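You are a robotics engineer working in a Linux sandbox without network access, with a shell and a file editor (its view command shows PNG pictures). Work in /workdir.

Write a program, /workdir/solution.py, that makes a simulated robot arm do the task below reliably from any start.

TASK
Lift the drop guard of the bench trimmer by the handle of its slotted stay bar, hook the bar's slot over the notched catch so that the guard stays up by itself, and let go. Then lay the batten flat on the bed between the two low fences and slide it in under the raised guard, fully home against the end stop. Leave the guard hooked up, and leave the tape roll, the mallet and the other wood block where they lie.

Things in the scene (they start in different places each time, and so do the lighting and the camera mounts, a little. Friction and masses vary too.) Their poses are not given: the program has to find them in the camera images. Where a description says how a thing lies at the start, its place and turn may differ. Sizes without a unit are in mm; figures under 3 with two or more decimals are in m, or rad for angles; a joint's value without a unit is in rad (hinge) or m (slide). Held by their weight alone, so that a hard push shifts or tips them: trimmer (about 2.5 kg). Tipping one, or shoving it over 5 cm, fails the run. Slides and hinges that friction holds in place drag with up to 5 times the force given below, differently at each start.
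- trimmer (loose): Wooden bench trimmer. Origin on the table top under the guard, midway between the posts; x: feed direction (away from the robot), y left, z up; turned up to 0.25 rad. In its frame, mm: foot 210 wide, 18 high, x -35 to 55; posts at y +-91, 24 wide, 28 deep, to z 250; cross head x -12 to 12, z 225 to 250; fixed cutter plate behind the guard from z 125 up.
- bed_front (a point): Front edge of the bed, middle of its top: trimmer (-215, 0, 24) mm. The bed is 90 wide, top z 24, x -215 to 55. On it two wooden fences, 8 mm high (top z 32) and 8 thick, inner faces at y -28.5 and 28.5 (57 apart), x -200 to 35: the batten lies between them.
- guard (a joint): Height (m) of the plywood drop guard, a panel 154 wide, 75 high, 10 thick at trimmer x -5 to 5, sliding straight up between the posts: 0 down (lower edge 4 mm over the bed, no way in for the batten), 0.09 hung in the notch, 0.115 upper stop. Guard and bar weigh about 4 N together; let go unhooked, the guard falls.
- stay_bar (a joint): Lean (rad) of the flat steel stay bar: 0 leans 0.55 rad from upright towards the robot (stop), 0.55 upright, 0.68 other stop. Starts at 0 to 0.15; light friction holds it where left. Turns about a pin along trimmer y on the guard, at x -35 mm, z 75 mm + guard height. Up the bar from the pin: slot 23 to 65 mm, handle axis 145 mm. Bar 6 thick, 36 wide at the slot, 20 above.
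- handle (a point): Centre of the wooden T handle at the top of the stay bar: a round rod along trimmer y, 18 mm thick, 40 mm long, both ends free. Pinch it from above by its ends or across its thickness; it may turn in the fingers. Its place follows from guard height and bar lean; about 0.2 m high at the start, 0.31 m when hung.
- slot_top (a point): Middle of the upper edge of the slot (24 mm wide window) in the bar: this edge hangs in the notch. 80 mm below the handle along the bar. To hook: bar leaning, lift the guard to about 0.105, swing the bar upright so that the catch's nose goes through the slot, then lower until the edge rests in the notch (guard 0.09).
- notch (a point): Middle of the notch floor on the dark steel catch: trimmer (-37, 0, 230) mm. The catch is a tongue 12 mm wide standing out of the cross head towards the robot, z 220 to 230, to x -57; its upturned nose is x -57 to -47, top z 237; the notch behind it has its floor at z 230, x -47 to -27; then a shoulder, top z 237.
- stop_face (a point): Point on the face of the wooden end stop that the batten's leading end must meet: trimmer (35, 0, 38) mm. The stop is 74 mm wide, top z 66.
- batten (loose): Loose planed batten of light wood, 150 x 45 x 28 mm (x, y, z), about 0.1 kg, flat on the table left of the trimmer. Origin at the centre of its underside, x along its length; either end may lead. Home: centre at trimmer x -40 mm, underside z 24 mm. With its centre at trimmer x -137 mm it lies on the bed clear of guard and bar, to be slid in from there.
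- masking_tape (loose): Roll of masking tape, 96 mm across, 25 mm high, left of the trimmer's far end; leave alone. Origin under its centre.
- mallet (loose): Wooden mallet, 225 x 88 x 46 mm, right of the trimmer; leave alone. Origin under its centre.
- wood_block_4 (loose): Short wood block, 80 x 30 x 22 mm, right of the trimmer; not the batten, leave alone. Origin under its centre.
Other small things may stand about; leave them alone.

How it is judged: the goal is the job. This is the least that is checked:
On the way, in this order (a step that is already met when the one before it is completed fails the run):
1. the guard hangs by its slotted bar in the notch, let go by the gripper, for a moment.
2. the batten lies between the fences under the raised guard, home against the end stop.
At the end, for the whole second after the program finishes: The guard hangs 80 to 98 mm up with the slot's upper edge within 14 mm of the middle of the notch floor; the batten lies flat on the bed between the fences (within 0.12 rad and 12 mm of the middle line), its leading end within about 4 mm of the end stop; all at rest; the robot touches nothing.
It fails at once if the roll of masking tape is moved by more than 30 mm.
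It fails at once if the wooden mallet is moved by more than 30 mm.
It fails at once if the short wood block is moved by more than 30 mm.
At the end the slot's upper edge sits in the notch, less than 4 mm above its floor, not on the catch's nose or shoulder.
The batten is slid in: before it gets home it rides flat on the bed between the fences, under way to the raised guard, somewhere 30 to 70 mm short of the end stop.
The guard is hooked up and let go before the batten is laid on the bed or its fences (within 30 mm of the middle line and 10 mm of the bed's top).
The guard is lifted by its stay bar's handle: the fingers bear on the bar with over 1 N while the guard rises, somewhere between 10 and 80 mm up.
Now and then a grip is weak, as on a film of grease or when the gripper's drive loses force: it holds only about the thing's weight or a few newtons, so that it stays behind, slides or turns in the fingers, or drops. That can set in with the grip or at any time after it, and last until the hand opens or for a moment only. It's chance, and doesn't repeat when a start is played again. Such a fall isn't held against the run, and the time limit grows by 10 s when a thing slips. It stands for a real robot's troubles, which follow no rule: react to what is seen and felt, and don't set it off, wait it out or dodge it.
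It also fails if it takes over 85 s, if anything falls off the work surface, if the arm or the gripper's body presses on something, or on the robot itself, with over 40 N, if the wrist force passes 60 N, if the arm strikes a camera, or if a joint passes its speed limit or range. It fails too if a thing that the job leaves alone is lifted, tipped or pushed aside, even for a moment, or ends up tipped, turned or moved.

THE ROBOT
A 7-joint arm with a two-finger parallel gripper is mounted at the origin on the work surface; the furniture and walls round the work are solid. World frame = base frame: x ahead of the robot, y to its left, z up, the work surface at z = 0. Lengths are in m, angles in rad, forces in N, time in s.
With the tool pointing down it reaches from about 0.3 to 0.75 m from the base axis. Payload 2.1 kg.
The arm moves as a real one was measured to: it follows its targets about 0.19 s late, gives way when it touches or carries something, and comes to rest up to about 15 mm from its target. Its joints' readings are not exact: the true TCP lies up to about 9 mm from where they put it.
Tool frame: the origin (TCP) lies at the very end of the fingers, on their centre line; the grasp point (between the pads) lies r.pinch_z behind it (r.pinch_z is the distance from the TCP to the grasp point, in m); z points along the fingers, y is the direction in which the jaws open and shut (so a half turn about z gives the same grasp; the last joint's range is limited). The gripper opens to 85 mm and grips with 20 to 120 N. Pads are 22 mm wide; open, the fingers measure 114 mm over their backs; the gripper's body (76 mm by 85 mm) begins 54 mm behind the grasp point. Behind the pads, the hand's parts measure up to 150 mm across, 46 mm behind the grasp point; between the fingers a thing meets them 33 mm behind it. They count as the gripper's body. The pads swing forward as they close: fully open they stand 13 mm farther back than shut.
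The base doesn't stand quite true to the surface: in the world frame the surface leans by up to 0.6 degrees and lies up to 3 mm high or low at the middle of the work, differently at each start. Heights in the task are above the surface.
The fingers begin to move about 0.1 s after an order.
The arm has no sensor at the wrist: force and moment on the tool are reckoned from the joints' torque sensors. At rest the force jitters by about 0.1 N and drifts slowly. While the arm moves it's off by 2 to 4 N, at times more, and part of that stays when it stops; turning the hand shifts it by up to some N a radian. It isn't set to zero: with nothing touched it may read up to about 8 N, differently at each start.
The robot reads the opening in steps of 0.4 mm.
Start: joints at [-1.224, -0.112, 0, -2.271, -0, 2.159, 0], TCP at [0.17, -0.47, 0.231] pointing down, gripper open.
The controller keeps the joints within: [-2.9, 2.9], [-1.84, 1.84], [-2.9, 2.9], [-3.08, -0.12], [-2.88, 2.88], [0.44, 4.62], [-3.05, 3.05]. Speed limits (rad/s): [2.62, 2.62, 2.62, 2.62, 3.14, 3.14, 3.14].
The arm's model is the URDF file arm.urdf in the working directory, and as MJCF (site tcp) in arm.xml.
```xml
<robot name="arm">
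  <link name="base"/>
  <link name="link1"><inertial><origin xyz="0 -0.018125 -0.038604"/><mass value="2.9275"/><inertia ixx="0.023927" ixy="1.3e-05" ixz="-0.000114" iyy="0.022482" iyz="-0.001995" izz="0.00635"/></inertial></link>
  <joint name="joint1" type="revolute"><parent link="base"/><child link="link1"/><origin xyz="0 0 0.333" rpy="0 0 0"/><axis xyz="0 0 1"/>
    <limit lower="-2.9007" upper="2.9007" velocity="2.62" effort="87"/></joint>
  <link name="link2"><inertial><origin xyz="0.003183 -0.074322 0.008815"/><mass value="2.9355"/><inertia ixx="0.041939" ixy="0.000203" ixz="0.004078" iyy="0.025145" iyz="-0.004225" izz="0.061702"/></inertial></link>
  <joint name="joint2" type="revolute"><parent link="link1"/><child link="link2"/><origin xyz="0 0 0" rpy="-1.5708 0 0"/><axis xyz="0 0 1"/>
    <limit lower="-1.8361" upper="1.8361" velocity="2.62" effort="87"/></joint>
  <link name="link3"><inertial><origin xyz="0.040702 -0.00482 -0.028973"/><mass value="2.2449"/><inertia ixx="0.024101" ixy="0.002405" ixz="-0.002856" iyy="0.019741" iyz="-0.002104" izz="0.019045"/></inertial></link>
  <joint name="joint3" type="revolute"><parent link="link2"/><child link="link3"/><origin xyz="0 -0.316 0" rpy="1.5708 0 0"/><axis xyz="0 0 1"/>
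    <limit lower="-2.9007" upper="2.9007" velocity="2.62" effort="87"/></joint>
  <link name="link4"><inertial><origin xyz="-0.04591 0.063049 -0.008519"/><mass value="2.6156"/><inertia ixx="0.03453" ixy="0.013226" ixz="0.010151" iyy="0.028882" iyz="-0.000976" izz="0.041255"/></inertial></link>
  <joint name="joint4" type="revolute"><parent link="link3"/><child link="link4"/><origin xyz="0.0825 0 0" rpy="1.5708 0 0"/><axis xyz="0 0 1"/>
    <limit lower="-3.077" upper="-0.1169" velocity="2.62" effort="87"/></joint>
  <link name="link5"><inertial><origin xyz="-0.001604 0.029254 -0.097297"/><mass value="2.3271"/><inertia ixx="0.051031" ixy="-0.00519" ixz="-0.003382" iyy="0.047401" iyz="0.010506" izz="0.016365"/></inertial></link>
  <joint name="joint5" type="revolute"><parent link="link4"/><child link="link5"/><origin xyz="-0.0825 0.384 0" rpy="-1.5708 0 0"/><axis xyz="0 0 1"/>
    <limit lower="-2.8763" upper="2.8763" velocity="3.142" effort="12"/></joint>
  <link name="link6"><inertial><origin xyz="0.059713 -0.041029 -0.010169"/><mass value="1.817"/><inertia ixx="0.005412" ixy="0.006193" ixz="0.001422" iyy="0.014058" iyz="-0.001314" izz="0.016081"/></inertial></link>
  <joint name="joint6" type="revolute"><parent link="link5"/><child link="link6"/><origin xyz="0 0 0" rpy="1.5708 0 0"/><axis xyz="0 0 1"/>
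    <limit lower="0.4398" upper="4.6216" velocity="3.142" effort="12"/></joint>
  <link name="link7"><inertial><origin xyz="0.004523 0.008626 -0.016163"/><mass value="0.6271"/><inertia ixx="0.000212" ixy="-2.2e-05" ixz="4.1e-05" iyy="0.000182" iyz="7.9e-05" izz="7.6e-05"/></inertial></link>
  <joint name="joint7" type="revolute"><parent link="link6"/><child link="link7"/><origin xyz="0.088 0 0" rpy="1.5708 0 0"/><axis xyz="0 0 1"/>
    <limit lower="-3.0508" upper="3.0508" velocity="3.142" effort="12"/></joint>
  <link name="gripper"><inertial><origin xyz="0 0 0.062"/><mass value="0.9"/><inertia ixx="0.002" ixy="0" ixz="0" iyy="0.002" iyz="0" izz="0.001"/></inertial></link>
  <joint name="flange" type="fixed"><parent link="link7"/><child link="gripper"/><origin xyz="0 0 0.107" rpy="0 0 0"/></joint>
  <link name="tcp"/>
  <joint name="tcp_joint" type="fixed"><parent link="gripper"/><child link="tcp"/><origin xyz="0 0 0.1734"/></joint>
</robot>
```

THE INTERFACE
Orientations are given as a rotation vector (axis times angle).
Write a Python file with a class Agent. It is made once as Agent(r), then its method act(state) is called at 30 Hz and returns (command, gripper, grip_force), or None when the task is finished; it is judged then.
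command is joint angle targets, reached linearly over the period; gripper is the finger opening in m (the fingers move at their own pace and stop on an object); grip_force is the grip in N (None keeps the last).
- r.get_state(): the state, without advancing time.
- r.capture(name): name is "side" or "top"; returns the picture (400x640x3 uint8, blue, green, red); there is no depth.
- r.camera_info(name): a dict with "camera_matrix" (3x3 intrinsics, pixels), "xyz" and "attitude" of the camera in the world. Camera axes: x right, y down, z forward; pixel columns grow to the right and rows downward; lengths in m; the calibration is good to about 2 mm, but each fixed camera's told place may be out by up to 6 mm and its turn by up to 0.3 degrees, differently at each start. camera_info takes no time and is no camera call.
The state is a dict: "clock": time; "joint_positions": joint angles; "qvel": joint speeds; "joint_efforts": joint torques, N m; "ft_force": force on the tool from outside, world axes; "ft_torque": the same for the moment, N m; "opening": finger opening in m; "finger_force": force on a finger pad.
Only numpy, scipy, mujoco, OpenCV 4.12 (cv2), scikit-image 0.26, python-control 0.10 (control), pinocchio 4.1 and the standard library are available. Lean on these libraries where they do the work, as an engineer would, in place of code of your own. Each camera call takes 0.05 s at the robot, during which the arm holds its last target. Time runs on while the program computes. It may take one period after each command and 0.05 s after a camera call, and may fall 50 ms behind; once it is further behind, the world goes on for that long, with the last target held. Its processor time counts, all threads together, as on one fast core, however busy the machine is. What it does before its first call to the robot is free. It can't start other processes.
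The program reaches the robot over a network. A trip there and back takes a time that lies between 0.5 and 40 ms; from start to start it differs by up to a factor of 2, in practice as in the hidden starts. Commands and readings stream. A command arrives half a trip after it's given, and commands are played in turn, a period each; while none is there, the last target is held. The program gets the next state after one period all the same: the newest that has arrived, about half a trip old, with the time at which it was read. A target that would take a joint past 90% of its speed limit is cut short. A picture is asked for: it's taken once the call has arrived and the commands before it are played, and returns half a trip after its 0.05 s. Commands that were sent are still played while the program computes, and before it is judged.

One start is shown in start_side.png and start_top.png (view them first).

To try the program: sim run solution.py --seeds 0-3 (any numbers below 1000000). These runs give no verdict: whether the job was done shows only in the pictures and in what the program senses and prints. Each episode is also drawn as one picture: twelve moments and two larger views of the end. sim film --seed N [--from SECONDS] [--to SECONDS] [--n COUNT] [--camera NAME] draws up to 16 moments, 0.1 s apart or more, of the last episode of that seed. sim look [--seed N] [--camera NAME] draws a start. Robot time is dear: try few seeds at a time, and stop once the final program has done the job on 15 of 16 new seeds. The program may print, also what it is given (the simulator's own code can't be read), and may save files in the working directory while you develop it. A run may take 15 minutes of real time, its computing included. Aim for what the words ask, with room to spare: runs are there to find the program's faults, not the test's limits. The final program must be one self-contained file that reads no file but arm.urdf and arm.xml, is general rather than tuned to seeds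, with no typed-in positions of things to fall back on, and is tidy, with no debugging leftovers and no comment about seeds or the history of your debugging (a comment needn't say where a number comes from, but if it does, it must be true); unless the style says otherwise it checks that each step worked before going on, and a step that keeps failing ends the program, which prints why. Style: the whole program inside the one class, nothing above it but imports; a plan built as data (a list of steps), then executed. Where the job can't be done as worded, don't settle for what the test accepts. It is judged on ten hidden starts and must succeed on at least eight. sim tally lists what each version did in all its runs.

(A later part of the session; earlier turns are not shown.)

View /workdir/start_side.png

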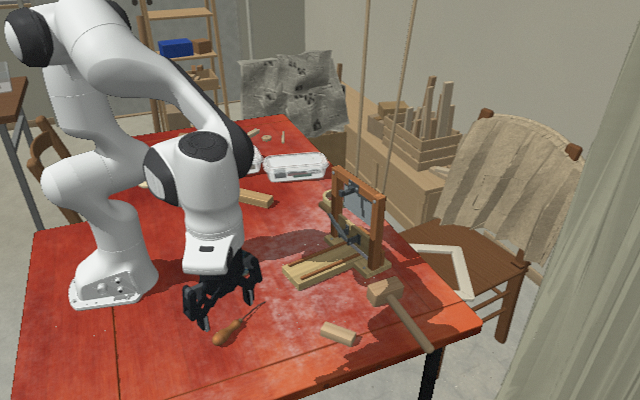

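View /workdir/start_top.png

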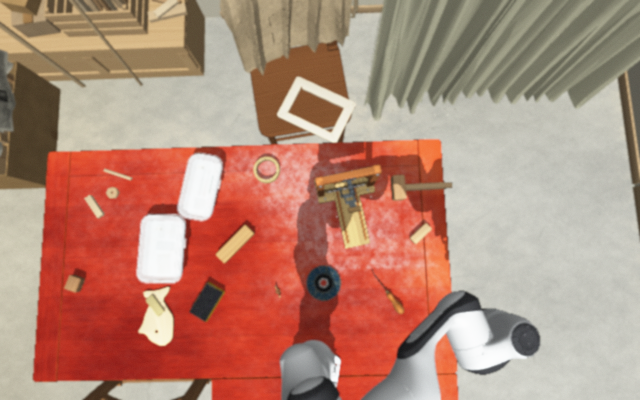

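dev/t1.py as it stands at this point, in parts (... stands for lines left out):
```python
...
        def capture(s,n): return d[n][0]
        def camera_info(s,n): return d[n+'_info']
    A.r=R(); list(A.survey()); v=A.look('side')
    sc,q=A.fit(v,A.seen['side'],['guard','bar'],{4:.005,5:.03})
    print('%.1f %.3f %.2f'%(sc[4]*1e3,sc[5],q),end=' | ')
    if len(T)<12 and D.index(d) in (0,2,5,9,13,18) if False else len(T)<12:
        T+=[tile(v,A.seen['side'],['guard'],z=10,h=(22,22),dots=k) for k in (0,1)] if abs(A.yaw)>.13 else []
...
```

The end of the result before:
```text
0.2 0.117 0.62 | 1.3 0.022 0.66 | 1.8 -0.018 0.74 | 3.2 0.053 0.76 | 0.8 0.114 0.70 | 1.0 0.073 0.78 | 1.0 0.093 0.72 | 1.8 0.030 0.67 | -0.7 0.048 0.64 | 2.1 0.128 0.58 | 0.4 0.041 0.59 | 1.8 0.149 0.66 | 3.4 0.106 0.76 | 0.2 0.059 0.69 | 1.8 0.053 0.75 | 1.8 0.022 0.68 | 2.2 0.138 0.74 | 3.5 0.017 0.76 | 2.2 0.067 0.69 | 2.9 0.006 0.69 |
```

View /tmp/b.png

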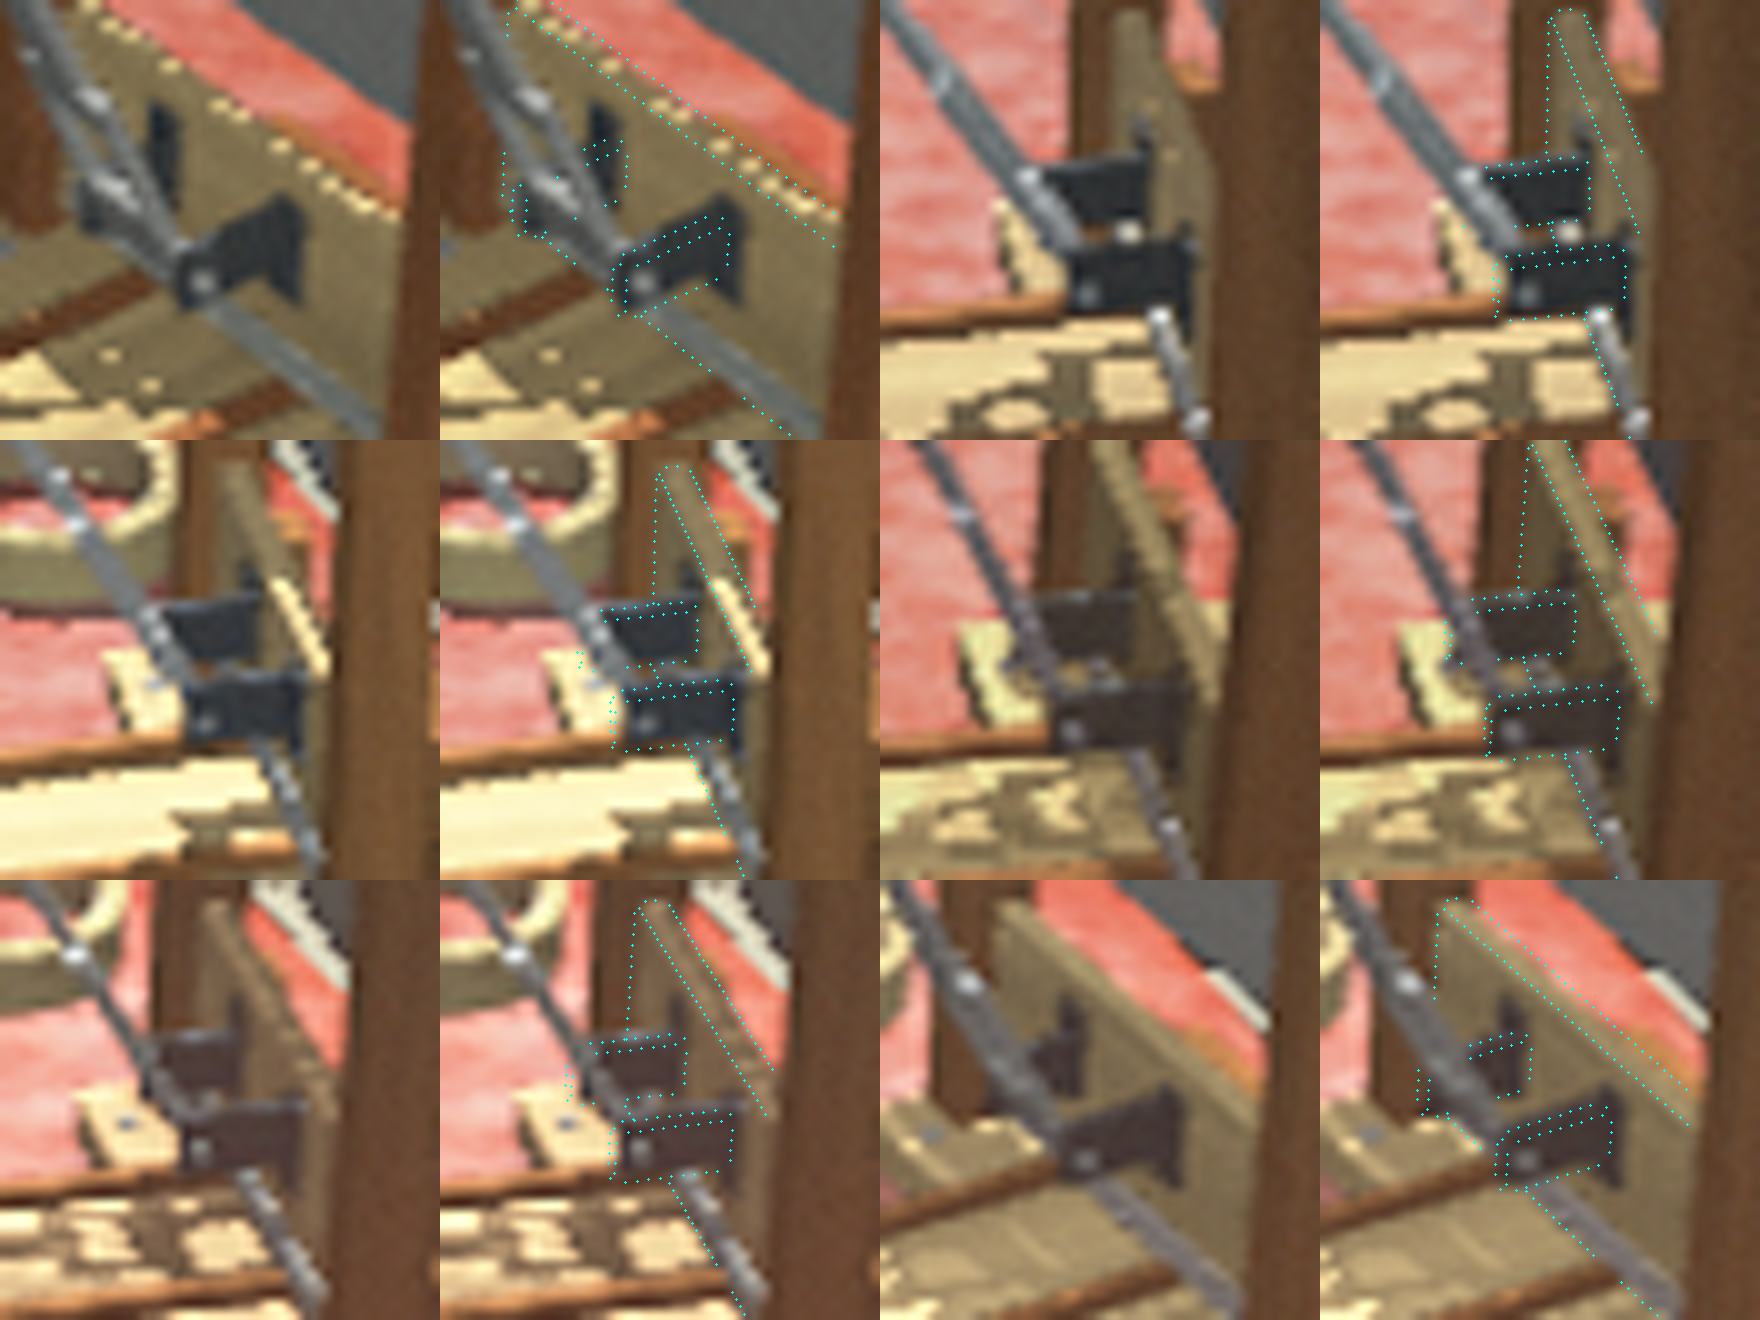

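```bash
cd /workdir; python - <<'E'
s=open('solution.py').read()
def rep(a,b,n=1):
    global s
    assert s.count(a)>=1,a
    s=s.replace(a,b)
def between(a,b,new):
    global s
    i=s.index(a); j=s.index(b,i); s=s[:i]+new+s[j:]
rep("(-42, -5, 20, 26, 66, 84), (-42, -5, -26, -20, 66, 84)]","(-41, -5, 19, 25, 67, 85), (-41, -5, -25, -19, 67, 85)]")
between("    # Where the scene model's","    PIN =",'''    # The scene model's state vector. The batten's pose is local.
    X, Y, Z, YAW, PITCH, GUARD, LEAN = range(7)
    BATTEN = BATTEN_X, BATTEN_Y, BATTEN_Z, BATTEN_YAW, BATTEN_ROLL = list(range(7, 12))
    HAND = HAND_X, HAND_Y, HAND_Z = list(range(12, 15))

''')
rep("BED_TOP, STOP_X = 0.024, 0.035","BED_TOP, FENCE_TOP, STOP_X = 0.024, 0.032, 0.035")
rep('''<body name="trimmer">{slides}<joint axis="0 0 1"/>''','''<body name="trimmer">{slides}<joint axis="0 0 1"/><joint axis="0 1 0"/>''')
rep('''<body name="batten">{slides}<joint axis="0 0 1"/>{geoms['batten']}</body></body>''','''<body name="batten">{slides}<joint axis="0 0 1"/><joint axis="1 0 0"/>
                  {geoms['batten']}</body></body>''')
rep("[self.reference] * 3, maxlen=3","[self.reference] * 4, maxlen=4")
rep('''self.pause, "slide batten home"),
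''','''self.pause, "slide batten home"),
            Step("check guard", self.check_hooked, self.pause, "check guard"),
''')
rep('''            Step("let go of handle", self.leave_hooked, self.pause, "grip handle"),
''','''            Step("let go of handle", self.release_handle, self.pause, "let go of handle"),
            Step("check hook", self.check_hooked, self.pause, "grip handle"),
''')
between("    def survey(self):","    # ------------------------------------------------------------------ frames",'''    def survey(self):
        """Finds the trimmer in both cameras, the batten from the top and the bar from the side."""
        top, side = self.look("top"), self.look("side")
        outline = [(-0.215, 0.0, 0.045), (-0.035, 0.03, 0.105)]
        match, (x, y, yaw) = self.match_outline(top, self.wood(top), self.BED_TOP, outline, np.arange(-0.3, 0.31, 0.05))
        self.require(match > 0.5, "no trimmer in the top picture")
        scene = np.zeros(self.scene.nq)
        scene[[self.X, self.Y, self.YAW]] = x, y, yaw
        scene[[self.BATTEN_Z, self.HAND_Z]] = -1          # out of sight
        scene, _ = self.fit(top, scene, ["trimmer"], {self.X: 0.015, self.Y: 0.008, self.YAW: 0.04})
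        self.seen["top"], self.yaw = scene, scene[self.YAW]
        scene, _ = self.fit(side, scene, ["trimmer"], {self.X: 0.021, self.Z: 0.021, self.YAW: 0.02})
        self.seen["side"], quality = self.fit(
            side, scene, ["trimmer"], {self.X: 0.002, self.Z: 0.002, self.YAW: 0.01, self.PITCH: 0.01}, grid=3)
        self.require(quality > 0.4, "the trimmer does not show in the side picture")
        self.offset = self.seen["top"][:3] - self.seen["side"][:3]
        self.find_bar(side)
        rim = self.find_batten(top, self.wood(top))
        self.background = cv2.fillConvexPoly(top.image.copy(), cv2.convexHull(np.int32(rim.round())), 0)
        yield

    def find_batten(self, top, mask):
        """Measures the batten that `mask` marks in the top picture; returns its edges' pixels."""
        half = self.BATTEN_SIZE / 2
        match, (x, y, yaw) = self.match_outline(
            top, mask, self.BATTEN_SIZE[2], [(-half[0], half[0], half[1])], np.arange(0, np.pi, 0.13))
        self.require(match > 0.4, "no batten in the top picture")
        scene = self.seen["top"].copy()
        x, y, _ = Rotation.from_euler("z", -scene[self.YAW]).apply([x - scene[self.X], y - scene[self.Y], 0])
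        on_bed = abs(y) < 0.045 and x > -0.215
        scene[self.BATTEN] = x, y, self.FENCE_TOP * on_bed, yaw - scene[self.YAW], 0
        scene, _ = self.fit(top, scene, ["batten"], {self.BATTEN_X: 0.006, self.BATTEN_Y: 0.006, self.BATTEN_YAW: 0.08})
        self.batten, self.batten_yaw = scene[self.BATTEN[:3]], scene[self.BATTEN_YAW]
        return self.project(top, self.place_points(scene, *self.visible_edges(top, scene, ["batten"])[:2]))

    def find_bar(self, side):
        """Measures a guard that nothing holds: it is either down or hangs on the catch."""
        fits = []
        for guard, lean, spans in ((0.0, 0.09, {self.LEAN: 0.12}),
                                   (0.093, 0.52, {self.GUARD: 0.008, self.LEAN: 0.15}),
                                   (0.1, 0.27, {self.GUARD: 0.006, self.LEAN: 0.1})):
            scene = self.seen["side"].copy()
            scene[[self.GUARD, self.LEAN]] = guard, lean
            fits.append(self.fit(side, scene, ["guard", "bar"], spans, grid=11))
        self.seen["side"], _ = max(fits, key=lambda fit: fit[1])
        self.guard, self.lean = self.seen["side"][[self.GUARD, self.LEAN]]

    def sight_fingers(self):
        """Ties the side camera to the arm. Along its line of sight the top camera and the
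        table's height decide, until the handle has been gripped."""
        yield from self.move([self.over_handle()], self.facing(self.yaw), 0.25)
        yield from self.settle(0.002)
        side = self.look("side")
        scene = self.seen["side"].copy()
        scene[self.HAND] = self.tcp
        self.scene.body("hand").quat = self.tcp_turn.as_quat(scalar_first=True)
        scene, quality = self.fit(side, scene, ["hand"], {self.HAND_X: 0.021, self.HAND_Z: 0.021}, grid=15)
        self.require(quality > 0.4, "the fingers do not show in the side picture")
        self.offset = self.tcp - scene[self.HAND]
        self.sight = (self.tcp - side.place) / np.linalg.norm(self.tcp - side.place)
        weight = 1 / np.array([0.007, 0.007, 0.004]) ** 2
        gap = self.seen["top"][:3] - self.origin()
        self.offset += self.sight * (weight * self.sight @ gap) / (weight @ self.sight ** 2)

    # ------------------------------------------------------------------ steps: the guard

    def handle_at(self, guard, lean):
        angle = lean - self.UPRIGHT
        return self.PIN + [self.BAR_LENGTH * np.sin(angle), 0, guard + self.BAR_LENGTH * np.cos(angle)]

    def over_handle(self):
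        return self.world(self.handle_at(self.guard, self.lean) + [0, 0, 0.03])

    def grip_handle(self):
        """Pinches the handle by its ends, yielding sideways so that it centres the hand."""
        pinch = self.handle_at(self.guard, self.lean) - [0, 0, self.r.pinch_z + 0.002]
        yield from self.move([self.over_handle()], speed=0.1)
        self.opening, self.grip_force = 0.075, 20.0       # light, so that the handle can turn
        yield from self.move([self.world(pinch)], speed=0.05, limit=8)
        yield from self.settle(0.0015)
        trim, self.free_force, self.yielding = self.trim, self.force(), self.axis(1)
        for opening in np.arange(self.opening, self.HANDLE_LENGTH - 0.005, -0.001):
            self.opening = opening
            yield
        self.opening = 0.0
        yield from self.pause(0.5)
        self.anchor(trim)
        self.require(self.holds(self.HANDLE_LENGTH), "the fingers missed the handle")
        self.offset += self.sight * self.local(self.tcp)[1] / (self.sight @ self.axis(1))
        _, self.lean = self.watch_bar(self.guard, {self.LEAN: 0.06})
        self.tcp_from_handle = self.tcp - self.world(self.handle_at(self.guard, self.lean))

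    def watch_bar(self, guard, spans):
        """Guard height and bar lean as seen while the handle is held."""
        scene = self.seen["side"].copy()
        scene[[self.GUARD, self.LEAN]] = guard, self.lean
        scene, _ = self.fit(self.look("side"), scene, ["guard", "bar"], spans, grid=13)
        return scene[[self.GUARD, self.LEAN]]

    def reckon_bar(self):
        """Guard height and bar lean as they follow from where the hand is."""
        x, _, z = self.local(self.tcp - self.tcp_from_handle) - self.PIN
        angle = np.arcsin(x / self.BAR_LENGTH)
        self.guard, self.lean = z - self.BAR_LENGTH * np.cos(angle), self.UPRIGHT + angle

    def steer_bar(self, guard, lean, speed):
        """Takes the held handle to a guard height and bar lean, minding the grip and the force."""
        start, goal = np.array([self.guard, self.lean]), np.array([guard, lean])
        trim = self.trim
        for share in self.ease(np.linalg.norm(self.handle_at(*goal) - self.handle_at(*start)) / speed):
            self.guard, self.lean = start + share * (goal - start)
            self.goal = self.world(self.handle_at(self.guard, self.lean)) + self.tcp_from_handle
            yield
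            self.require(self.holds(self.HANDLE_LENGTH), "the handle slipped out of the fingers")
            force = self.force() - self.free_force
            if abs(force @ self.axis(0)) > 8 or abs(force[2]) > 13:
                self.anchor(trim)
                self.reckon_bar()
                raise self.Failed("the bar is obstructed")

    def lift_guard(self):
        if self.guard < self.GUARD_HUNG / 2:
            yield from self.steer_bar(0.03, self.LEAN_CLEAR, 0.04)
        yield from self.steer_bar(self.GUARD_CLEAR, self.lean, 0.05)
        yield from self.settle(0.0015)
        guard, _ = self.watch_bar(self.guard - 0.009, {self.GUARD: 0.015, self.LEAN: 0.06})
        self.require(guard > self.GUARD_CLEAR - 0.005 and self.holds(self.HANDLE_LENGTH),
                     f"the handle slid in the fingers, the guard is only {guard * 1e3:.0f} mm up")

    def hook_bar(self):
        yield from self.steer_bar(self.GUARD_CLEAR, self.UPRIGHT, 0.035)
        yield from self.settle(0.0015)
        found = yield from self.feel(-self.axis(2), self.GUARD_CLEAR - self.GUARD_HUNG + 0.01, 0.015, 4.0)
        self.require(found, "the slot's edge did not meet the catch")

    def release_handle(self):
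        self.anchor(np.zeros(7))
        yield from self.pause(0.2)
        self.opening = self.OPEN
        yield from self.pause(0.5)
        self.yielding = None
        self.anchor(np.zeros(7))
        yield from self.move([self.goal + [0, 0, 0.05]], speed=0.07)
        self.require(self.holds(self.OPEN), "the fingers did not open")

    def check_hooked(self):
        yield from self.pause(0.2)
        self.find_bar(self.look("side"))
        self.require(-0.008 < self.guard - self.GUARD_HUNG < 0.004 and abs(self.lean - self.UPRIGHT) < 0.14,
                     f"not in the notch: guard {self.guard * 1e3:.0f} mm up, bar at {self.lean:.2f} rad")

    def give_up_handle(self):
        """Sets the guard down if it is still held, lets go and looks where the handle is."""
        if self.yielding is not None and self.holds(self.HANDLE_LENGTH):
            try:
                if self.lean < self.UPRIGHT / 2:
                    yield from self.steer_bar(self.guard, self.LEAN_CLEAR, 0.04)
                yield from self.feel(-self.axis(2), max(self.guard, 0), 0.04, 5.0)
            except self.Failed as reason:
                self.say(f"setting the guard down: {reason}")
        yield from self.release_handle()
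        yield from self.pause(0.2)
        self.find_bar(self.look("side"))

    # ------------------------------------------------------------------ steps: the batten

    def grip_batten(self):
        """Feels for the batten's top with shut fingers, then pinches it across its middle."""
        top = self.batten + [0, 0, self.BATTEN_SIZE[2]]
        heading = (self.batten_yaw + 1.8) % np.pi - 1.8   # the end that keeps the wrist off the posts
        here = self.local(self.goal)
        self.opening, self.grip_force = 0.0, 20.0
        route = [[min(here[0], -0.2), here[1], here[2]], [min(top[0], -0.2), top[1], here[2]],
                 [*top[:2], 0.15], top + [0, 0, 0.028]]
        yield from self.move(self.world(route), self.facing(self.yaw + heading), 0.22)
        yield from self.settle(0.003)
        found = yield from self.feel(-self.axis(2), top[2] + 0.015, 0.018, 3.0)
        self.require(found, "the batten is not under the fingers")
        touched = np.r_[self.world(top)[:2], self.tcp[2]]
        yield from self.move([touched + [0, 0, 0.007]], speed=0.02)
        self.opening = 0.065
        yield from self.pause(0.5)
        yield from self.move([touched - [0, 0, self.BATTEN_BITE]], speed=0.03, limit=8)
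        yield from self.settle(0.001)
        self.opening, self.grip_force = 0.0, 50.0
        yield from self.pause(0.6)
        self.require(self.holds(self.BATTEN_SIZE[1]), "the fingers missed the batten")

    def carry_batten(self):
        """Carries it just high enough to clear the clutter, in front of the posts and the bar."""
        rest = np.array([self.LAY_X, 0, self.BED_TOP + self.BATTEN_SIZE[2] - self.BATTEN_BITE])
        here, width = self.local(self.goal), self.BATTEN_SIZE[1]
        yield from self.move([self.world([*here[:2], 0.1])], speed=0.09, held=width)
        route = [[-0.19, here[1] / 2, 0.1], [-0.17, 0, 0.08], rest + [0, 0, 0.045], rest + [0, 0, 0.022]]
        yield from self.move(self.world(route), self.facing(self.yaw), 0.16, limit=18, held=width)
        yield from self.settle(0.001)
        self.require(self.holds(width), "the batten slipped out of the fingers")

    def lay_batten(self):
        found = yield from self.feel(-self.axis(2), 0.034, 0.014, 3.0)
        self.opening = 0.065
        yield from self.pause(0.4)
        here, behind = self.local(self.goal), self.behind_batten(self.LAY_X)
        route = [here + [0, 0, 0.05], behind + [0, 0, 0.05], behind + [0, 0, 0.025]]
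        yield from self.move(self.world(route), self.facing(self.yaw, 0.25), 0.1)
        self.require(found, "the batten did not meet the bed")
        self.opening, self.grip_force = 0.0, 20.0
        yield from self.pause(0.2)
        self.watch_batten(self.look("side"), self.LAY_X, 0.018)

    def behind_batten(self, x):
        return np.array([x - self.BATTEN_SIZE[0] / 2 - self.PAD_WIDTH / 2 - 0.015, 0, self.BED_TOP + 0.013])

    def watch_batten(self, side, x, span):
        """Measures the batten on the bed: it must lie flat, not with an edge up on either fence."""
        fits = []
        for fence in (0, 1, -1):
            scene = self.seen["side"].copy()
            scene[self.BATTEN] = x, 0.012 * fence, self.BED_TOP + 0.0045 * abs(fence), 0, 0.2 * fence
            spans = {self.BATTEN_X: span, self.BATTEN_Y: 0.006, self.BATTEN_YAW: 0.04}
            fits.append(self.fit(side, scene, ["batten"], spans))
        scene, quality = max(fits, key=lambda fit: fit[1])
        self.batten = scene[self.BATTEN[:3]]
        self.require(quality > 0.35, "the batten does not show on the bed")
        if scene[self.BATTEN_ROLL] * self.batten[1] > 0.2 * 0.005:
            self.offset -= self.axis(1) * np.clip(self.batten[1], -0.007, 0.007)
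            raise self.Failed("the batten lies on a fence")

    def slide_batten(self):
        """Pushes the batten's rear end with the shut fingertips until the end stop is felt."""
        home = self.STOP_X - self.BATTEN_SIZE[0] / 2
        yield from self.move([self.world(self.behind_batten(self.batten[0]))], speed=0.04)
        yield from self.move([self.world(self.behind_batten(home))], speed=0.045, limit=9)
        found = yield from self.feel(self.axis(0), 0.03, 0.012, 2.5)
        here = self.local(self.goal)
        yield from self.move(self.world([here + [-0.03, 0, 0], here + [-0.06, 0, 0.04]]), speed=0.07)
        yield from self.pause(0.2)
        side = self.look("side")
        self.follow_trimmer(side)
        self.watch_batten(side, home - 0.008, 0.014)
        gap = home - self.batten[0]
        self.require(gap < (0.0035 if found else 0.0015), f"the batten is {gap * 1e3:.0f} mm short of the end stop")

    def follow_trimmer(self, side):
        """Takes over a shift of the trimmer that is larger than the measurement's scatter."""
        scene, _ = self.fit(side, self.seen["side"], ["trimmer"], {self.X: 0.008, self.Y: 0.006, self.YAW: 0.03})
        shift = scene - self.seen["side"]
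        if abs(shift[self.X]) > 0.0015 or abs(shift[self.YAW]) > 0.015:
            self.seen["side"], self.seen["top"] = scene, self.seen["top"] + shift
            self.yaw += shift[self.YAW]

    def find_batten_again(self):
        """Puts down what is still held, clears the top camera's view and looks for what has moved."""
        if self.holds(self.BATTEN_SIZE[1]):
            yield from self.feel(-self.axis(2), 0.1, 0.03, 3.0)
        self.opening = 0.065
        yield from self.pause(0.4)
        here = self.local(self.goal)
        yield from self.move([self.world([*here[:2], max(here[2], 0.11)])], speed=0.1)
        place, turn = self.park
        yield from self.move([self.world([-0.25, here[1], 0.2]), self.world([-0.25, 0, 0.25]), place], turn, 0.3)
        yield from self.pause(0.4)
        self.follow_trimmer(self.look("side"))
        top = self.look("top")
        changed = np.clip(np.abs(top.image - self.background).max(axis=2) / 8 - 0.5, 0, 1)
        self.find_batten(top, self.wood(top) * changed)

''')
rep('''    def look(self, name, frames=1):
        image = np.mean([self.r.capture(name) for _ in range(frames)], axis=0, dtype=np.float32)''','''    def look(self, name):
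        image = np.mean([self.r.capture(name) for _ in range(2)], axis=0, dtype=np.float32)''')
rep('''    def match_outline(''','''    def wood(self, view):
        return np.clip((self.hue(view.image) - 0.25) / 0.2, 0, 1)

    def match_outline(''')
rep('''self.goal, self.goal_turn = path(share), Rotation.from_rotvec(share * swing) * first''','''self.goal = path(share)
            self.goal_turn = Rotation.from_rotvec((1 - (1 - share) ** 2) * swing) * first''')
rep("np.linalg.norm(swing) / 1.0)","np.linalg.norm(swing) / 0.7)")
rep("self.trim.copy()","self.trim")
open('solution.py','w').write(s)
E
sed -i 's/{4:.005,5:.03}/{5:.005,6:.03}/; s/(sc\[4\]\*1e3,sc\[5\],q)/(sc[5]*1e3,sc[6],q),"p%.3f"%sc[4]/' dev/t1.py; python dev/t1.py;  dev/run.sh 1-4 | cut -c1-170
```

```text
2.6 0.089 0.65 p0.022 | 0.6 0.024 0.67 p0.001 | 1.0 -0.000 0.75 p-0.020 | 2.1 0.066 0.76 p-0.010 | 1.6 0.110 0.70 p0.010 | 0.2 0.080 0.79 p-0.002 | 0.7 0.098 0.72 p-0.003 | 0.8 0.035 0.67 p-0.006 | -0.6 0.049 0.65 p0.001 | 2.1 0.127 0.58 p0.002 | -0.1 0.042 0.59 p0.005 | 0.0 0.161 0.66 p-0.009 | 1.9 0.118 0.78 p-0.011 | 0.8 0.059 0.71 p-0.004 | 1.4 0.057 0.76 p0.002 | 1.5 0.022 0.70 p-0.003 | 1.4 0.143 0.75 p0.000 | 1.7 0.036 0.76 p-0.011 | 2.1 0.064 0.70 p0.002 | 2.4 0.007 0.70 p-0.002 | seed 1: ran (40.91 s, 1.0 s of it while the program computed)
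  peaks (forces smoothed over 0.04 s; joint_speed as a share of its limit): {'wrist_N': 8.16, 'joint_speed': 0.34}
  printed:
          fit top ['trimmer'] [ 646. -126.  200.] -> [ 652.3 -122.2  225.1] q 0.65 (0.17s)
          fit side ['trimmer'] [652.3   0.  225.1] -> [666.5 -13.6 222.8] q 0.59 (0.15s)
          fit side ['trimmer'] [666.5 -13.6 222.8   0. ] -> [663.6 -15.1 235.1  20.6] q 0.60 (0.06s)
          fit side ['guard', 'bar'] [90.] -> [104.5] q 0.62 (0.02s)
          fit side ['guard', 'bar'] [ 93. 520.] -> [ 83.7 428.9] q 0.34 (0.04s)
          fit side ['guard', 'bar'] [100. 270.] -> [ 83.9 427.3] q 0.35 (0.04s)
          fit top ['batten'] [-127.5  349.4  554.9] -> [-126.2  348.7  586.3] q 0.89 (0.06s)
    [  0.8 s] survey: done   | tcp [-547.9 -231.1  231. ] org [ 652.3 -122.2    0. ] g 0.0 lean 0.104 op 85.3
          fit side ['hand'] [554.3 237.6] -> [558.2 234.3] q 0.68 (0.04s)
    [  3.9 s] sight fingers: done   | tcp [-100.8   10.1  242.1] org [ 654.8 -132.8   -4.5] g 0.0 lean 0.104 op 84.9
          fit side ['guard', 'bar'] [104.5] -> [94.1] q 0.60 (0.03s)
    [  7.4 s] grip handle: done   | tcp [-93.8  -0.  182. ] org [ 652.4 -138.    -0.9] g 0.0 lean 0.094 op 39.7
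          fit side ['guard', 'bar'] [101.  55.] -> [114.7  23.2] q 0.62 (0.05s)
    [ 10.0 s] lift guard: done   | tcp [-98.9  -0.3 288.8] org [ 652.4 -138.    -0.9] g 110.0 lean 0.055 op 39.7
          feel True [-28.9  -0.9 286.6]
    [ 14.8 s] hook bar: done   | tcp [-28.9  -0.9 286.6] org [ 652.4 -138.    -0.9] g 110.0 lean 0.550 op 39.7
    [ 16.2 s] let go of handle: done   | tcp [-29.7   0.5 324. ] org [ 652.4 -138.    -0.9] g 110.0 lean 0.550 op 84.9
          fit side ['guard', 'bar'] [90.] -> [309.5] q 0.30 (0.03s)
          fit side ['guard', 'bar'] [ 93. 520.] -> [ 93.5 580.6] q 0.54 (0.04s)
          fit side ['guard', 'bar'] [100. 270.] -> [ 92.6 380.7] q 0.54 (0.05s)
    [ 16.4 s] check hook: done   | tcp [-30.5   1.  334.9] org [ 652.4 -138.    -0.9] g 93.5 lean 0.581 op 84.9
          feel True [-126.3  348.5   31.4]
    [ 24.5 s] grip batten: done   | tcp [-125.1  348.7   15.7] org [ 652.4 -138.    -0.9] g 93.5 lean 0.581 op 43.6
    [ 28.8 s] carry batten: done   | tcp [-141.5    1.9   57.6] org [ 652.4 -138.    -0.9] g 93.5 lean 0.581 op 43.6
          feel True [-141.4    0.1   40. ]
          fit side ['batten'] [-142.    0.    0.] -> [-138.6   -1.7  -14.3] q 0.63 (0.06s)
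          fit side ['batten'] [-142.   12.    0.] -> [-158.7    0.1  -18.7] q 0.46 (0.06s)
          fit side ['batten'] [-142.  -12.    0.] -> [-165.    -7.6   -6.2] q 0.44 (0.05s)
    [ 32.2 s] lay batten: done   | tcp [-240.1   -0.9   61.6] org [ 652.4 -138.    -0.9] g 93.5 lean 0.581 op 53.1
          feel True [-119.3    0.3   37.3]
          fit side ['trimmer'] [ 663.6 -122.2  235.1] -> [ 664.  -122.6  230.4] q 0.55 (0.15s)
          fit side ['batten'] [-48.   0.   0.] -> [-41.6  -2.4  -0.9] q 0.64 (0.05s)
          fit side ['batten'] [-48.  12.   0.] -> [-44.1  -1.2  -5.8] q 0.54 (0.06s)
          fit side ['batten'] [-48. -12.   0.] -> [-44.8  -7.8   0.1] q 0.53 (0.06s)
    [ 38.9 s] slide batten home: done   | tcp [-177.3   -0.7   76.7] org [ 652.4 -138.    -0.9] g 93.5 lean 0.581 op 0.0
          fit side ['guard', 'bar'] [90.] -> [246.8] q 0.26 (0.03s)
          fit side ['guard', 'bar'] [ 93. 520.] -> [ 93.5 546.1] q 0.57 (0.05s)
          fit side ['guard', 'bar'] [100. 270.] -> [ 93.3 381.2] q 0.53 (0.05s)
    [ 39.4 s] check guard: done   | tcp [-178.8    0.4   75.6] org [ 652.4 -138.    -0.9] g 93.5 lean 0.546 op 0.0
    [ 39.4 s] job done   | tcp [-178.8    0.4   75.6] org [ 652.4 -138.    -0.9] g 93.5 lean 0.546 op 0.0
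seed 2: ran (39.69 s, 0.92 s of it while the program computed)
  peaks (forces smoothed over 0.04 s; joint_speed as a share of its limit): {'wrist_N': 8.48, 'joint_speed': 0.29}
  printed:
          fit top ['trimmer'] [ 682.  -22. -200.] -> [ 686.1  -25.5 -208.6] q 0.64 (0.17s)
          fit side ['trimmer'] [ 686.1    0.  -208.6] -> [ 677.8    7.4 -212.2] q 0.65 (0.14s)
          fit side ['trimmer'] [ 677.8    7.4 -212.2    0. ] -> [ 679.3    8.  -213.6  -10.5] q 0.66 (0.08s)
          fit side ['guard', 'bar'] [90.] -> [76.4] q 0.74 (0.02s)
          fit side ['guard', 'bar'] [ 93. 520.] -> [ 93.4 535.7] q 0.35 (0.04s)
          fit side ['guard', 'bar'] [100. 270.] -> [ 96.3 285.2] q 0.32 (0.04s)
          fit top ['batten'] [-289.7  228.4  338.6] -> [-289.5  230.4  378.9] q 0.91 (0.06s)
    [  0.7 s] survey: done   | tcp [-413.1 -541.6  231. ] org [686.1 -25.5   0. ] g 0.0 lean 0.076 op 85.3
          fit side ['hand'] [584.8 235.8] -> [581.4 245.1] q 0.63 (0.03s)
    [  4.2 s] sight fingers: done   | tcp [-99.6  -1.4 236.9] org [682.5 -25.8  -1.1] g 0.0 lean 0.076 op 84.9
          fit side ['guard', 'bar'] [76.4] -> [112.1] q 0.67 (0.02s)
    [  7.7 s] grip handle: done   | tcp [-98.9   0.  179.6] org [679.6 -32.6   2.8] g 0.0 lean 0.112 op 39.7
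          fit side ['guard', 'bar'] [101.  55.] -> [111.8  -6.4] q 0.70 (0.05s)
    [ 10.2 s] lift guard: done   | tcp [-105.9   -1.4  285.2] org [679.6 -32.6   2.8] g 110.0 lean 0.055 op 39.7
          feel True [-36.   -1.5 288.3]
    [ 14.6 s] hook bar: done   | tcp [-36.   -1.5 288.3] org [679.6 -32.6   2.8] g 110.0 lean 0.550 op 39.7
    [ 16.0 s] let go of handle: done   | tcp [-36.9  -1.7 324.6] org [679.6 -32.6   2.8] g 110.0 lean 0.550 op 84.9
          fit side ['guard', 'bar'] [90.] -> [121.5] q 0.37 (0.03s)
          fit side ['guard', 'bar'] [ 93. 520.] -> [ 90.7 543.4] q 0.63 (0.04s)
          fit side ['guard', 'bar'] [100. 270.] -> [ 91. 281.] q 0.49 (0.04s)
    [ 16.2 s] check hook: done   | tcp [-37.8  -1.9 335.5] org [679.6 -32.6   2.8] g 90.7 lean 0.543 op 84.9
          feel True [-288.2  231.4   28.7]
    [ 24.1 s] grip batten: done   | tcp [-288.4  231.4   12.7] org [679.6 -32.6   2.8] g 90.7 lean 0.543 op 43.6
    [ 27.9 s] carry batten: done   | tcp [-141.     2.3   56.9] org [679.6 -32.6   2.8] g 90.7 lean 0.543 op 43.6
          feel True [-142.6   -0.2   35.3]
          fit side ['batten'] [-142.    0.    0.] -> [-140.7   -1.3    3.5] q 0.77 (0.04s)
          fit side ['batten'] [-142.   12.    0.] -> [-139.8    0.1   60.5] q 0.51 (0.04s)
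          fit side ['batten'] [-142.  -12.    0.] -> [-141.5   -8.   -31.3] q 0.51 (0.04s)
    [ 31.5 s] lay batten: done   | tcp [-239.6   -0.9   61. ] org [679.6 -32.6   2.8] g 90.7 lean 0.543 op 53.1
          feel True [-123.8   -0.1   37.2]
          fit side ['trimmer'] [ 679.3  -25.5 -213.6] -> [ 679.8  -20.7 -208.8] q 0.56 (0.17s)
          fit side ['batten'] [-48.   0.   0.] -> [-40.4  -1.3 -21. ] q 0.71 (0.06s)
          fit side ['batten'] [-48.  12.   0.] -> [-40.7   2.6  53. ] q 0.57 (0.06s)
          fit side ['batten'] [-48. -12.   0.] -> [-40.8  -8.4 -31.8] q 0.46 (0.06s)
    [ 37.6 s] slide batten home: done   | tcp [-181.5    1.    76.5] org [679.6 -32.6   2.8] g 90.7 lean 0.543 op 0.0
          fit side ['guard', 'bar'] [90.] -> [121.6] q 0.34 (0.03s)
          fit side ['guard', 'bar'] [ 93. 520.] -> [ 90.1 509.4] q 0.63 (0.04s)
          fit side ['guard', 'bar'] [100. 270.] -> [ 90.8 295.6] q 0.48 (0.04s)
    [ 38.2 s] check guard: done   | tcp [-182.9   -0.1   75.6] org [679.6 -32.6   2.8] g 90.1 lean 0.509 op 0.0
    [ 38.2 s] job done   | tcp [-182.9   -0.1   75.6] org [679.6 -32.6   2.8] g 90.1 lean 0.509 op 0.0
seed 3: ran (40.84 s, 0.82 s of it while the program computed)
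  peaks (forces smoothed over 0.04 s; joint_speed as a share of its limit): {'wrist_N': 7.33, 'joint_speed': 0.3}
  printed:
          fit top ['trimmer'] [678. -14.  50.] -> [681.9 -13.1  43.1] q 0.59 (0.18s)
          fit side ['trimmer'] [681.9   0.   43.1] -> [683.1  -4.   40.4] q 0.64 (0.15s)
          fit side ['trimmer'] [683.1  -4.   40.4   0. ] -> [685.6  -2.9  29.5 -20.1] q 0.66 (0.07s)
          fit side ['guard', 'bar'] [90.] -> [4.2] q 0.75 (0.02s)
          fit side ['guard', 'bar'] [ 93. 520.] -> [ 83.8 451.6] q 0.32 (0.04s)
          fit side ['guard', 'bar'] [100. 270.] -> [118.3 284.3] q 0.30 (0.04s)
          fit top ['batten'] [-250.5  318.2 3076.9] -> [-248.6  319.5 3066.4] q 0.90 (0.04s)
    [  0.7 s] survey: done   | tcp [-531.4 -434.2  231. ] org [681.9 -13.1   0. ] g 0.0 lean 0.004 op 85.3
          fit side ['hand'] [569.2 230.8] -> [568.8 229.5] q 0.74 (0.04s)
    [  4.1 s] sight fingers: done   | tcp [-116.     0.1  231.2] org [685.  -15.2  -0.4] g 0.0 lean 0.004 op 84.9
          fit side ['guard', 'bar'] [4.2] -> [-0.] q 0.73 (0.02s)
    [  7.5 s] grip handle: done   | tcp [-110.1    0.   178.6] org [685.5 -14.2  -1. ] g 0.0 lean -0.000 op 39.7
          fit side ['guard', 'bar'] [101.  55.] -> [109.5  54.7] q 0.65 (0.03s)
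    [ 10.3 s] lift guard: done   | tcp [-104.1   -0.8  291.9] org [685.5 -14.2  -1. ] g 110.0 lean 0.055 op 39.7
          feel True [-33.2  -1.4 291.7]
    [ 14.7 s] hook bar: done   | tcp [-33.2  -1.4 291.7] org [685.5 -14.2  -1. ] g 110.0 lean 0.550 op 39.7
    [ 16.1 s] let go of handle: done   | tcp [-34.6  -1.3 328.7] org [685.5 -14.2  -1. ] g 110.0 lean 0.550 op 84.9
          fit side ['guard', 'bar'] [90.] -> [-94.8] q 0.36 (0.02s)
          fit side ['guard', 'bar'] [ 93. 520.] -> [ 92.4 583.3] q 0.56 (0.04s)
          fit side ['guard', 'bar'] [100. 270.] -> [ 90.8 414.9] q 0.50 (0.03s)
    [ 16.3 s] check hook: done   | tcp [-35.4  -1.3 339.3] org [685.5 -14.2  -1. ] g 92.4 lean 0.583 op 84.9
          feel True [-247.6  320.    28.7]
    [ 25.0 s] grip batten: done   | tcp [-247.5  320.4   12.7] org [685.5 -14.2  -1. ] g 92.4 lean 0.583 op 43.6
    [ 29.1 s] carry batten: done   | tcp [-141.     1.9   56.9] org [685.5 -14.2  -1. ] g 92.4 lean 0.583 op 43.6
          feel True [-142.3    0.2   37.3]
          fit side ['batten'] [-142.    0.    0.] -> [-140.7   -1.6   -9.2] q 0.74 (0.06s)
          fit side ['batten'] [-142.   12.    0.] -> [-160.3    4.6  -28.3] q 0.43 (0.06s)
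          fit side ['batten'] [-142.  -12.    0.] -> [-143.   -13.3   -5.6] q 0.56 (0.06s)
    [ 32.7 s] lay batten: done   | tcp [-240.2   -0.3   60.8] org [685.5 -14.2  -1. ] g 92.4 lean 0.583 op 53.1
          feel True [-125.6   -0.    37.3]
          fit side ['trimmer'] [685.6 -13.1  29.5] -> [686.1 -13.2  21.2] q 0.54 (0.14s)
          fit side ['batten'] [-48.   0.   0.] -> [-40.3   0.6  -5.7] q 0.61 (0.05s)
          fit side ['batten'] [-48.  12.   0.] -> [-43.1   4.   56.8] q 0.52 (0.05s)
          fit side ['batten'] [-48. -12.   0.] -> [-42.2  -5.8   6.1] q 0.50 (0.06s)
    [ 38.9 s] slide batten home: done   | tcp [-183.1   -0.5   76.7] org [685.5 -14.2  -1. ] g 92.4 lean 0.583 op 0.0
          fit side ['guard', 'bar'] [90.] -> [-91.4] q 0.40 (0.02s)
          fit side ['guard', 'bar'] [ 93. 520.] -> [ 93.2 594. ] q 0.57 (0.04s)
          fit side ['guard', 'bar'] [100. 270.] -> [ 89.9 430.5] q 0.51 (0.04s)
    [ 39.3 s] check guard: done   | tcp [-184.7   -0.4   75.9] org [685.5 -14.2  -1. ] g 93.2 lean 0.594 op 0.0
    [ 39.3 s] job done   | tcp [-184.7   -0.4   75.9] org [685.5 -14.2  -1. ] g 93.2 lean 0.594 op 0.0
seed 4: ran (71.7 s, 0.95 s of it while the program computed)
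  peaks (forces smoothed over 0.04 s; joint_speed as a share of its limit): {'wrist_N': 7.36, 'joint_speed': 0.35}
  printed:
          fit top ['trimmer'] [ 642. -154. -200.] -> [ 648.1 -155.6 -209.8] q 0.72 (0.14s)
          fit side ['trimmer'] [ 648.1    0.  -209.8] -> [ 653.5   -0.8 -202.3] q 0.65 (0.13s)
          fit side ['trimmer'] [ 653.5   -0.8 -202.3    0. ] -> [ 651.5   -1.2 -200.6   10.1] q 0.65 (0.08s)
          fit side ['guard', 'bar'] [90.] -> [116.] q 0.69 (0.02s)
          fit side ['guard', 'bar'] [ 93. 520.] -> [ 91.9 354.5] q 0.36 (0.04s)
          fit side ['guard', 'bar'] [100. 270.] -> [ 92.3 162.3] q 0.39 (0.04s)
          fit top ['batten'] [-281.8  448.8 2289.8] -> [-284.2  450.8 2238.2] q 0.93 (0.05s)
    [  0.7 s] survey: done   | tcp [-402.4 -406.9  231. ] org [ 648.1 -155.6    0. ] g 0.0 lean 0.116 op 85.3
          fit side ['hand'] [551.3 238.3] -> [547.1 238.2] q 0.57 (0.04s)
    [  3.7 s] sight fingers: done   | tcp [-105.4   -1.6  237.9] org [ 654.7 -157.8    0.4] g 0.0 lean 0.116 op 84.9
          fit side ['guard', 'bar'] [116.] -> [113.] q 0.62 (0.03s)
    [  7.1 s] grip handle: done   | tcp [-94.   -0.  182.8] org [ 652.4 -162.8    3.8] g 0.0 lean 0.113 op 39.7
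          fit side ['guard', 'bar'] [101.  55.] -> [105.6  43.4] q 0.57 (0.04s)
    [  9.7 s] lift guard: done   | tcp [-102.6   -0.5  288.3] org [ 652.4 -162.8    3.8] g 110.0 lean 0.055 op 39.7
          feel True [-31.9  -0.6 288. ]
    [ 14.1 s] hook bar: done   | tcp [-31.9  -0.6 288. ] org [ 652.4 -162.8    3.8] g 110.0 lean 0.550 op 39.7
    [ 15.5 s] let go of handle: done   | tcp [-33.2  -0.5 325.3] org [ 652.4 -162.8    3.8] g 110.0 lean 0.550 op 84.9
          fit side ['guard', 'bar'] [90.] -> [231.8] q 0.34 (0.02s)
          fit side ['guard', 'bar'] [ 93. 520.] -> [ 93.9 514.7] q 0.46 (0.03s)
          fit side ['guard', 'bar'] [100. 270.] -> [ 94.2 151.3] q 0.47 (0.04s)
    [ 15.7 s] check hook: not in the notch: guard 94 mm up, bar at 0.15 rad   | tcp [-34.1  -0.5 336.1] org [ 652.4 -162.8    3.8] g 94.2 lean 0.151 op 84.9
    [ 19.8 s] grip handle: the fingers missed the handle   | tcp [-91.  -1. 282.] org [ 652.4 -162.8    3.8] g 94.2 lean 0.151 op 0.0
          fit side ['guard', 'bar'] [90.] -> [240.] q 0.34 (0.02s)
          fit side ['guard', 'bar'] [ 93. 520.] -> [ 93.1 514. ] q 0.48 (0.03s)
          fit side ['guard', 'bar'] [100. 270.] -> [ 94.7 158.1] q 0.47 (0.03s)
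          fit side ['guard', 'bar'] [514.] -> [463.3] q 0.47 (0.03s)
    [ 25.0 s] grip handle: done   | tcp [-39.    0.  291.8] org [ 652.1 -163.4    4.2] g 93.1 lean 0.463 op 39.7
          fit side ['guard', 'bar'] [101.  463.3] -> [107.3 447. ] q 0.48 (0.04s)
    [ 26.4 s] lift guard: done   | tcp [-39.7  -0.  307.4] org [ 652.1 -163.4    4.2] g 110.0 lean 0.463 op 39.7
          feel True [-24.4  -0.1 298.8]
    [ 29.1 s] hook bar: done   | tcp [-24.4  -0.1 298.8] org [ 652.1 -163.4    4.2] g 110.0 lean 0.550 op 39.7
    [ 30.4 s] let go of handle: done   | tcp [-24.8  -0.  334.2] org [ 652.1 -163.4    4.2] g 110.0 lean 0.550 op 84.9
          fit side ['guard', 'bar'] [90.] -> [207.3] q 0.31 (0.03s)
          fit side ['guard', 'bar'] [ 93. 520.] -> [100.9 612.8] q 0.47 (0.04s)
          fit side ['guard', 'bar'] [100. 270.] -> [103.3 104.9] q 0.47 (0.04s)
    [ 30.6 s] check hook: not in the notch: guard 103 mm up, bar at 0.10 rad   | tcp [-24.9  -0.  344.1] org [ 652.1 -163.4    4.2] g 103.3 lean 0.105 op 84.9
    [ 34.9 s] grip handle: the fingers missed the handle   | tcp [-97.1  -0.4 288.3] org [ 652.1 -163.4    4.2] g 103.3 lean 0.105 op 0.0
          fit side ['guard', 'bar'] [90.] -> [207.3] q 0.31 (0.02s)
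          fit side ['guard', 'bar'] [ 93. 520.] -> [100.2 616.5] q 0.49 (0.04s)
          fit side ['guard', 'bar'] [100. 270.] -> [101.1 122.2] q 0.49 (0.04s)
          fit side ['guard', 'bar'] [616.5] -> [627.1] q 0.47 (0.02s)
    [ 41.2 s] grip handle: done   | tcp [-25.3  -0.  299.3] org [ 652.  -163.5    4.3] g 100.2 lean 0.627 op 39.7
          fit side ['guard', 'bar'] [101.  627.1] -> [110.1 613.4] q 0.46 (0.04s)
    [ 42.1 s] lift guard: done   | tcp [-26.6  -0.  309.3] org [ 652.  -163.5    4.3] g 110.0 lean 0.627 op 39.7
          feel True [-36.9   0.1 292.6]
    [ 44.6 s] hook bar: done   | tcp [-36.9   0.1 292.6] org [ 652.  -163.5    4.3] g 110.0 lean 0.550 op 39.7
    [ 46.0 s] let go of handle: done   | tcp [-38.6   0.1 330.1] org [ 652.  -163.5    4.3] g 110.0 lean 0.550 op 84.9
          fit side ['guard', 'bar'] [90.] -> [214.8] q 0.34 (0.03s)
          fit side ['guard', 'bar'] [ 93. 520.] -> [ 93.6 532. ] q 0.46 (0.04s)
          fit side ['guard', 'bar'] [100. 270.] -> [ 93.8 152.8] q 0.46 (0.04s)
    [ 46.2 s] check hook: done   | tcp [-39.5   0.2 340.8] org [ 652.  -163.5    4.3] g 93.6 lean 0.532 op 84.9
          feel True [-283.4  451.4   29. ]
    [ 54.9 s] grip batten: done   | tcp [-283.4  451.5   12. ] org [ 652.  -163.5    4.3] g 93.6 lean 0.532 op 44.4
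    [ 59.5 s] carry batten: done   | tcp [-141.1   -0.1   57.4] org [ 652.  -163.5    4.3] g 93.6 lean 0.532 op 44.4
          feel True [-141.3    0.3   36.3]
          fit side ['batten'] [-142.    0.    0.] -> [-146.3   -2.4    2.3] q 0.73 (0.04s)
          fit side ['batten'] [-142.   12.    0.] -> [-146.6    1.4   28.7] q 0.50 (0.04s)
          fit side ['batten'] [-142.  -12.    0.] -> [-149.6  -21.2   -7.7] q 0.51 (0.05s)
    [ 63.5 s] lay batten: done   | tcp [-240.3   -0.8   60.6] org [ 652.  -163.5    4.3] g 93.6 lean 0.532 op 53.1
          feel True [-126.3   -0.    37.4]
          fit side ['trimmer'] [ 651.5 -155.6 -200.6] -> [ 647.1 -155.  -198.3] q 0.55 (0.13s)
          fit side ['batten'] [-48.   0.   0.] -> [-40.6  -0.5 -24.4] q 0.63 (0.06s)
          fit side ['batten'] [-48.  12.   0.] -> [-41.    3.8  44.6] q 0.47 (0.06s)
          fit side ['batten'] [-48. -12.   0.] -> [-42.   -7.9 -24.6] q 0.44 (0.06s)
    [ 69.7 s] slide batten home: done   | tcp [-179.4   -0.4   76.8] org [ 647.6 -162.8    4.3] g 93.6 lean 0.532 op 0.0
          fit side ['guard', 'bar'] [90.] -> [174.5] q 0.27 (0.02s)
          fit side ['guard', 'bar'] [ 93. 520.] -> [ 90.8 573.3] q 0.56 (0.04s)
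          fit side ['guard', 'bar'] [100. 270.] -> [ 90.5 191.6] q 0.50 (0.04s)
    [ 70.2 s] check guard: done   | tcp [-180.9    0.7   76. ] org [ 647.6 -162.8    4.3] g 90.8 lean 0.573 op 0.0
    [ 70.2 s] job done   | tcp [-180.9    0.7   76. ] org [ 647.6 -162.8    4.3] g 90.8 lean 0.573 op 0.0
seed 1 drawn, picture: /workdir/pics/film_27_1.png
seed 2 drawn, picture: /workdir/pics/film_27_2.png
seed 3 drawn, picture: /workdir/pics/film_27_3.png
seed 4 drawn, picture: /workdir/pics/film_27_4.png
4 run
```

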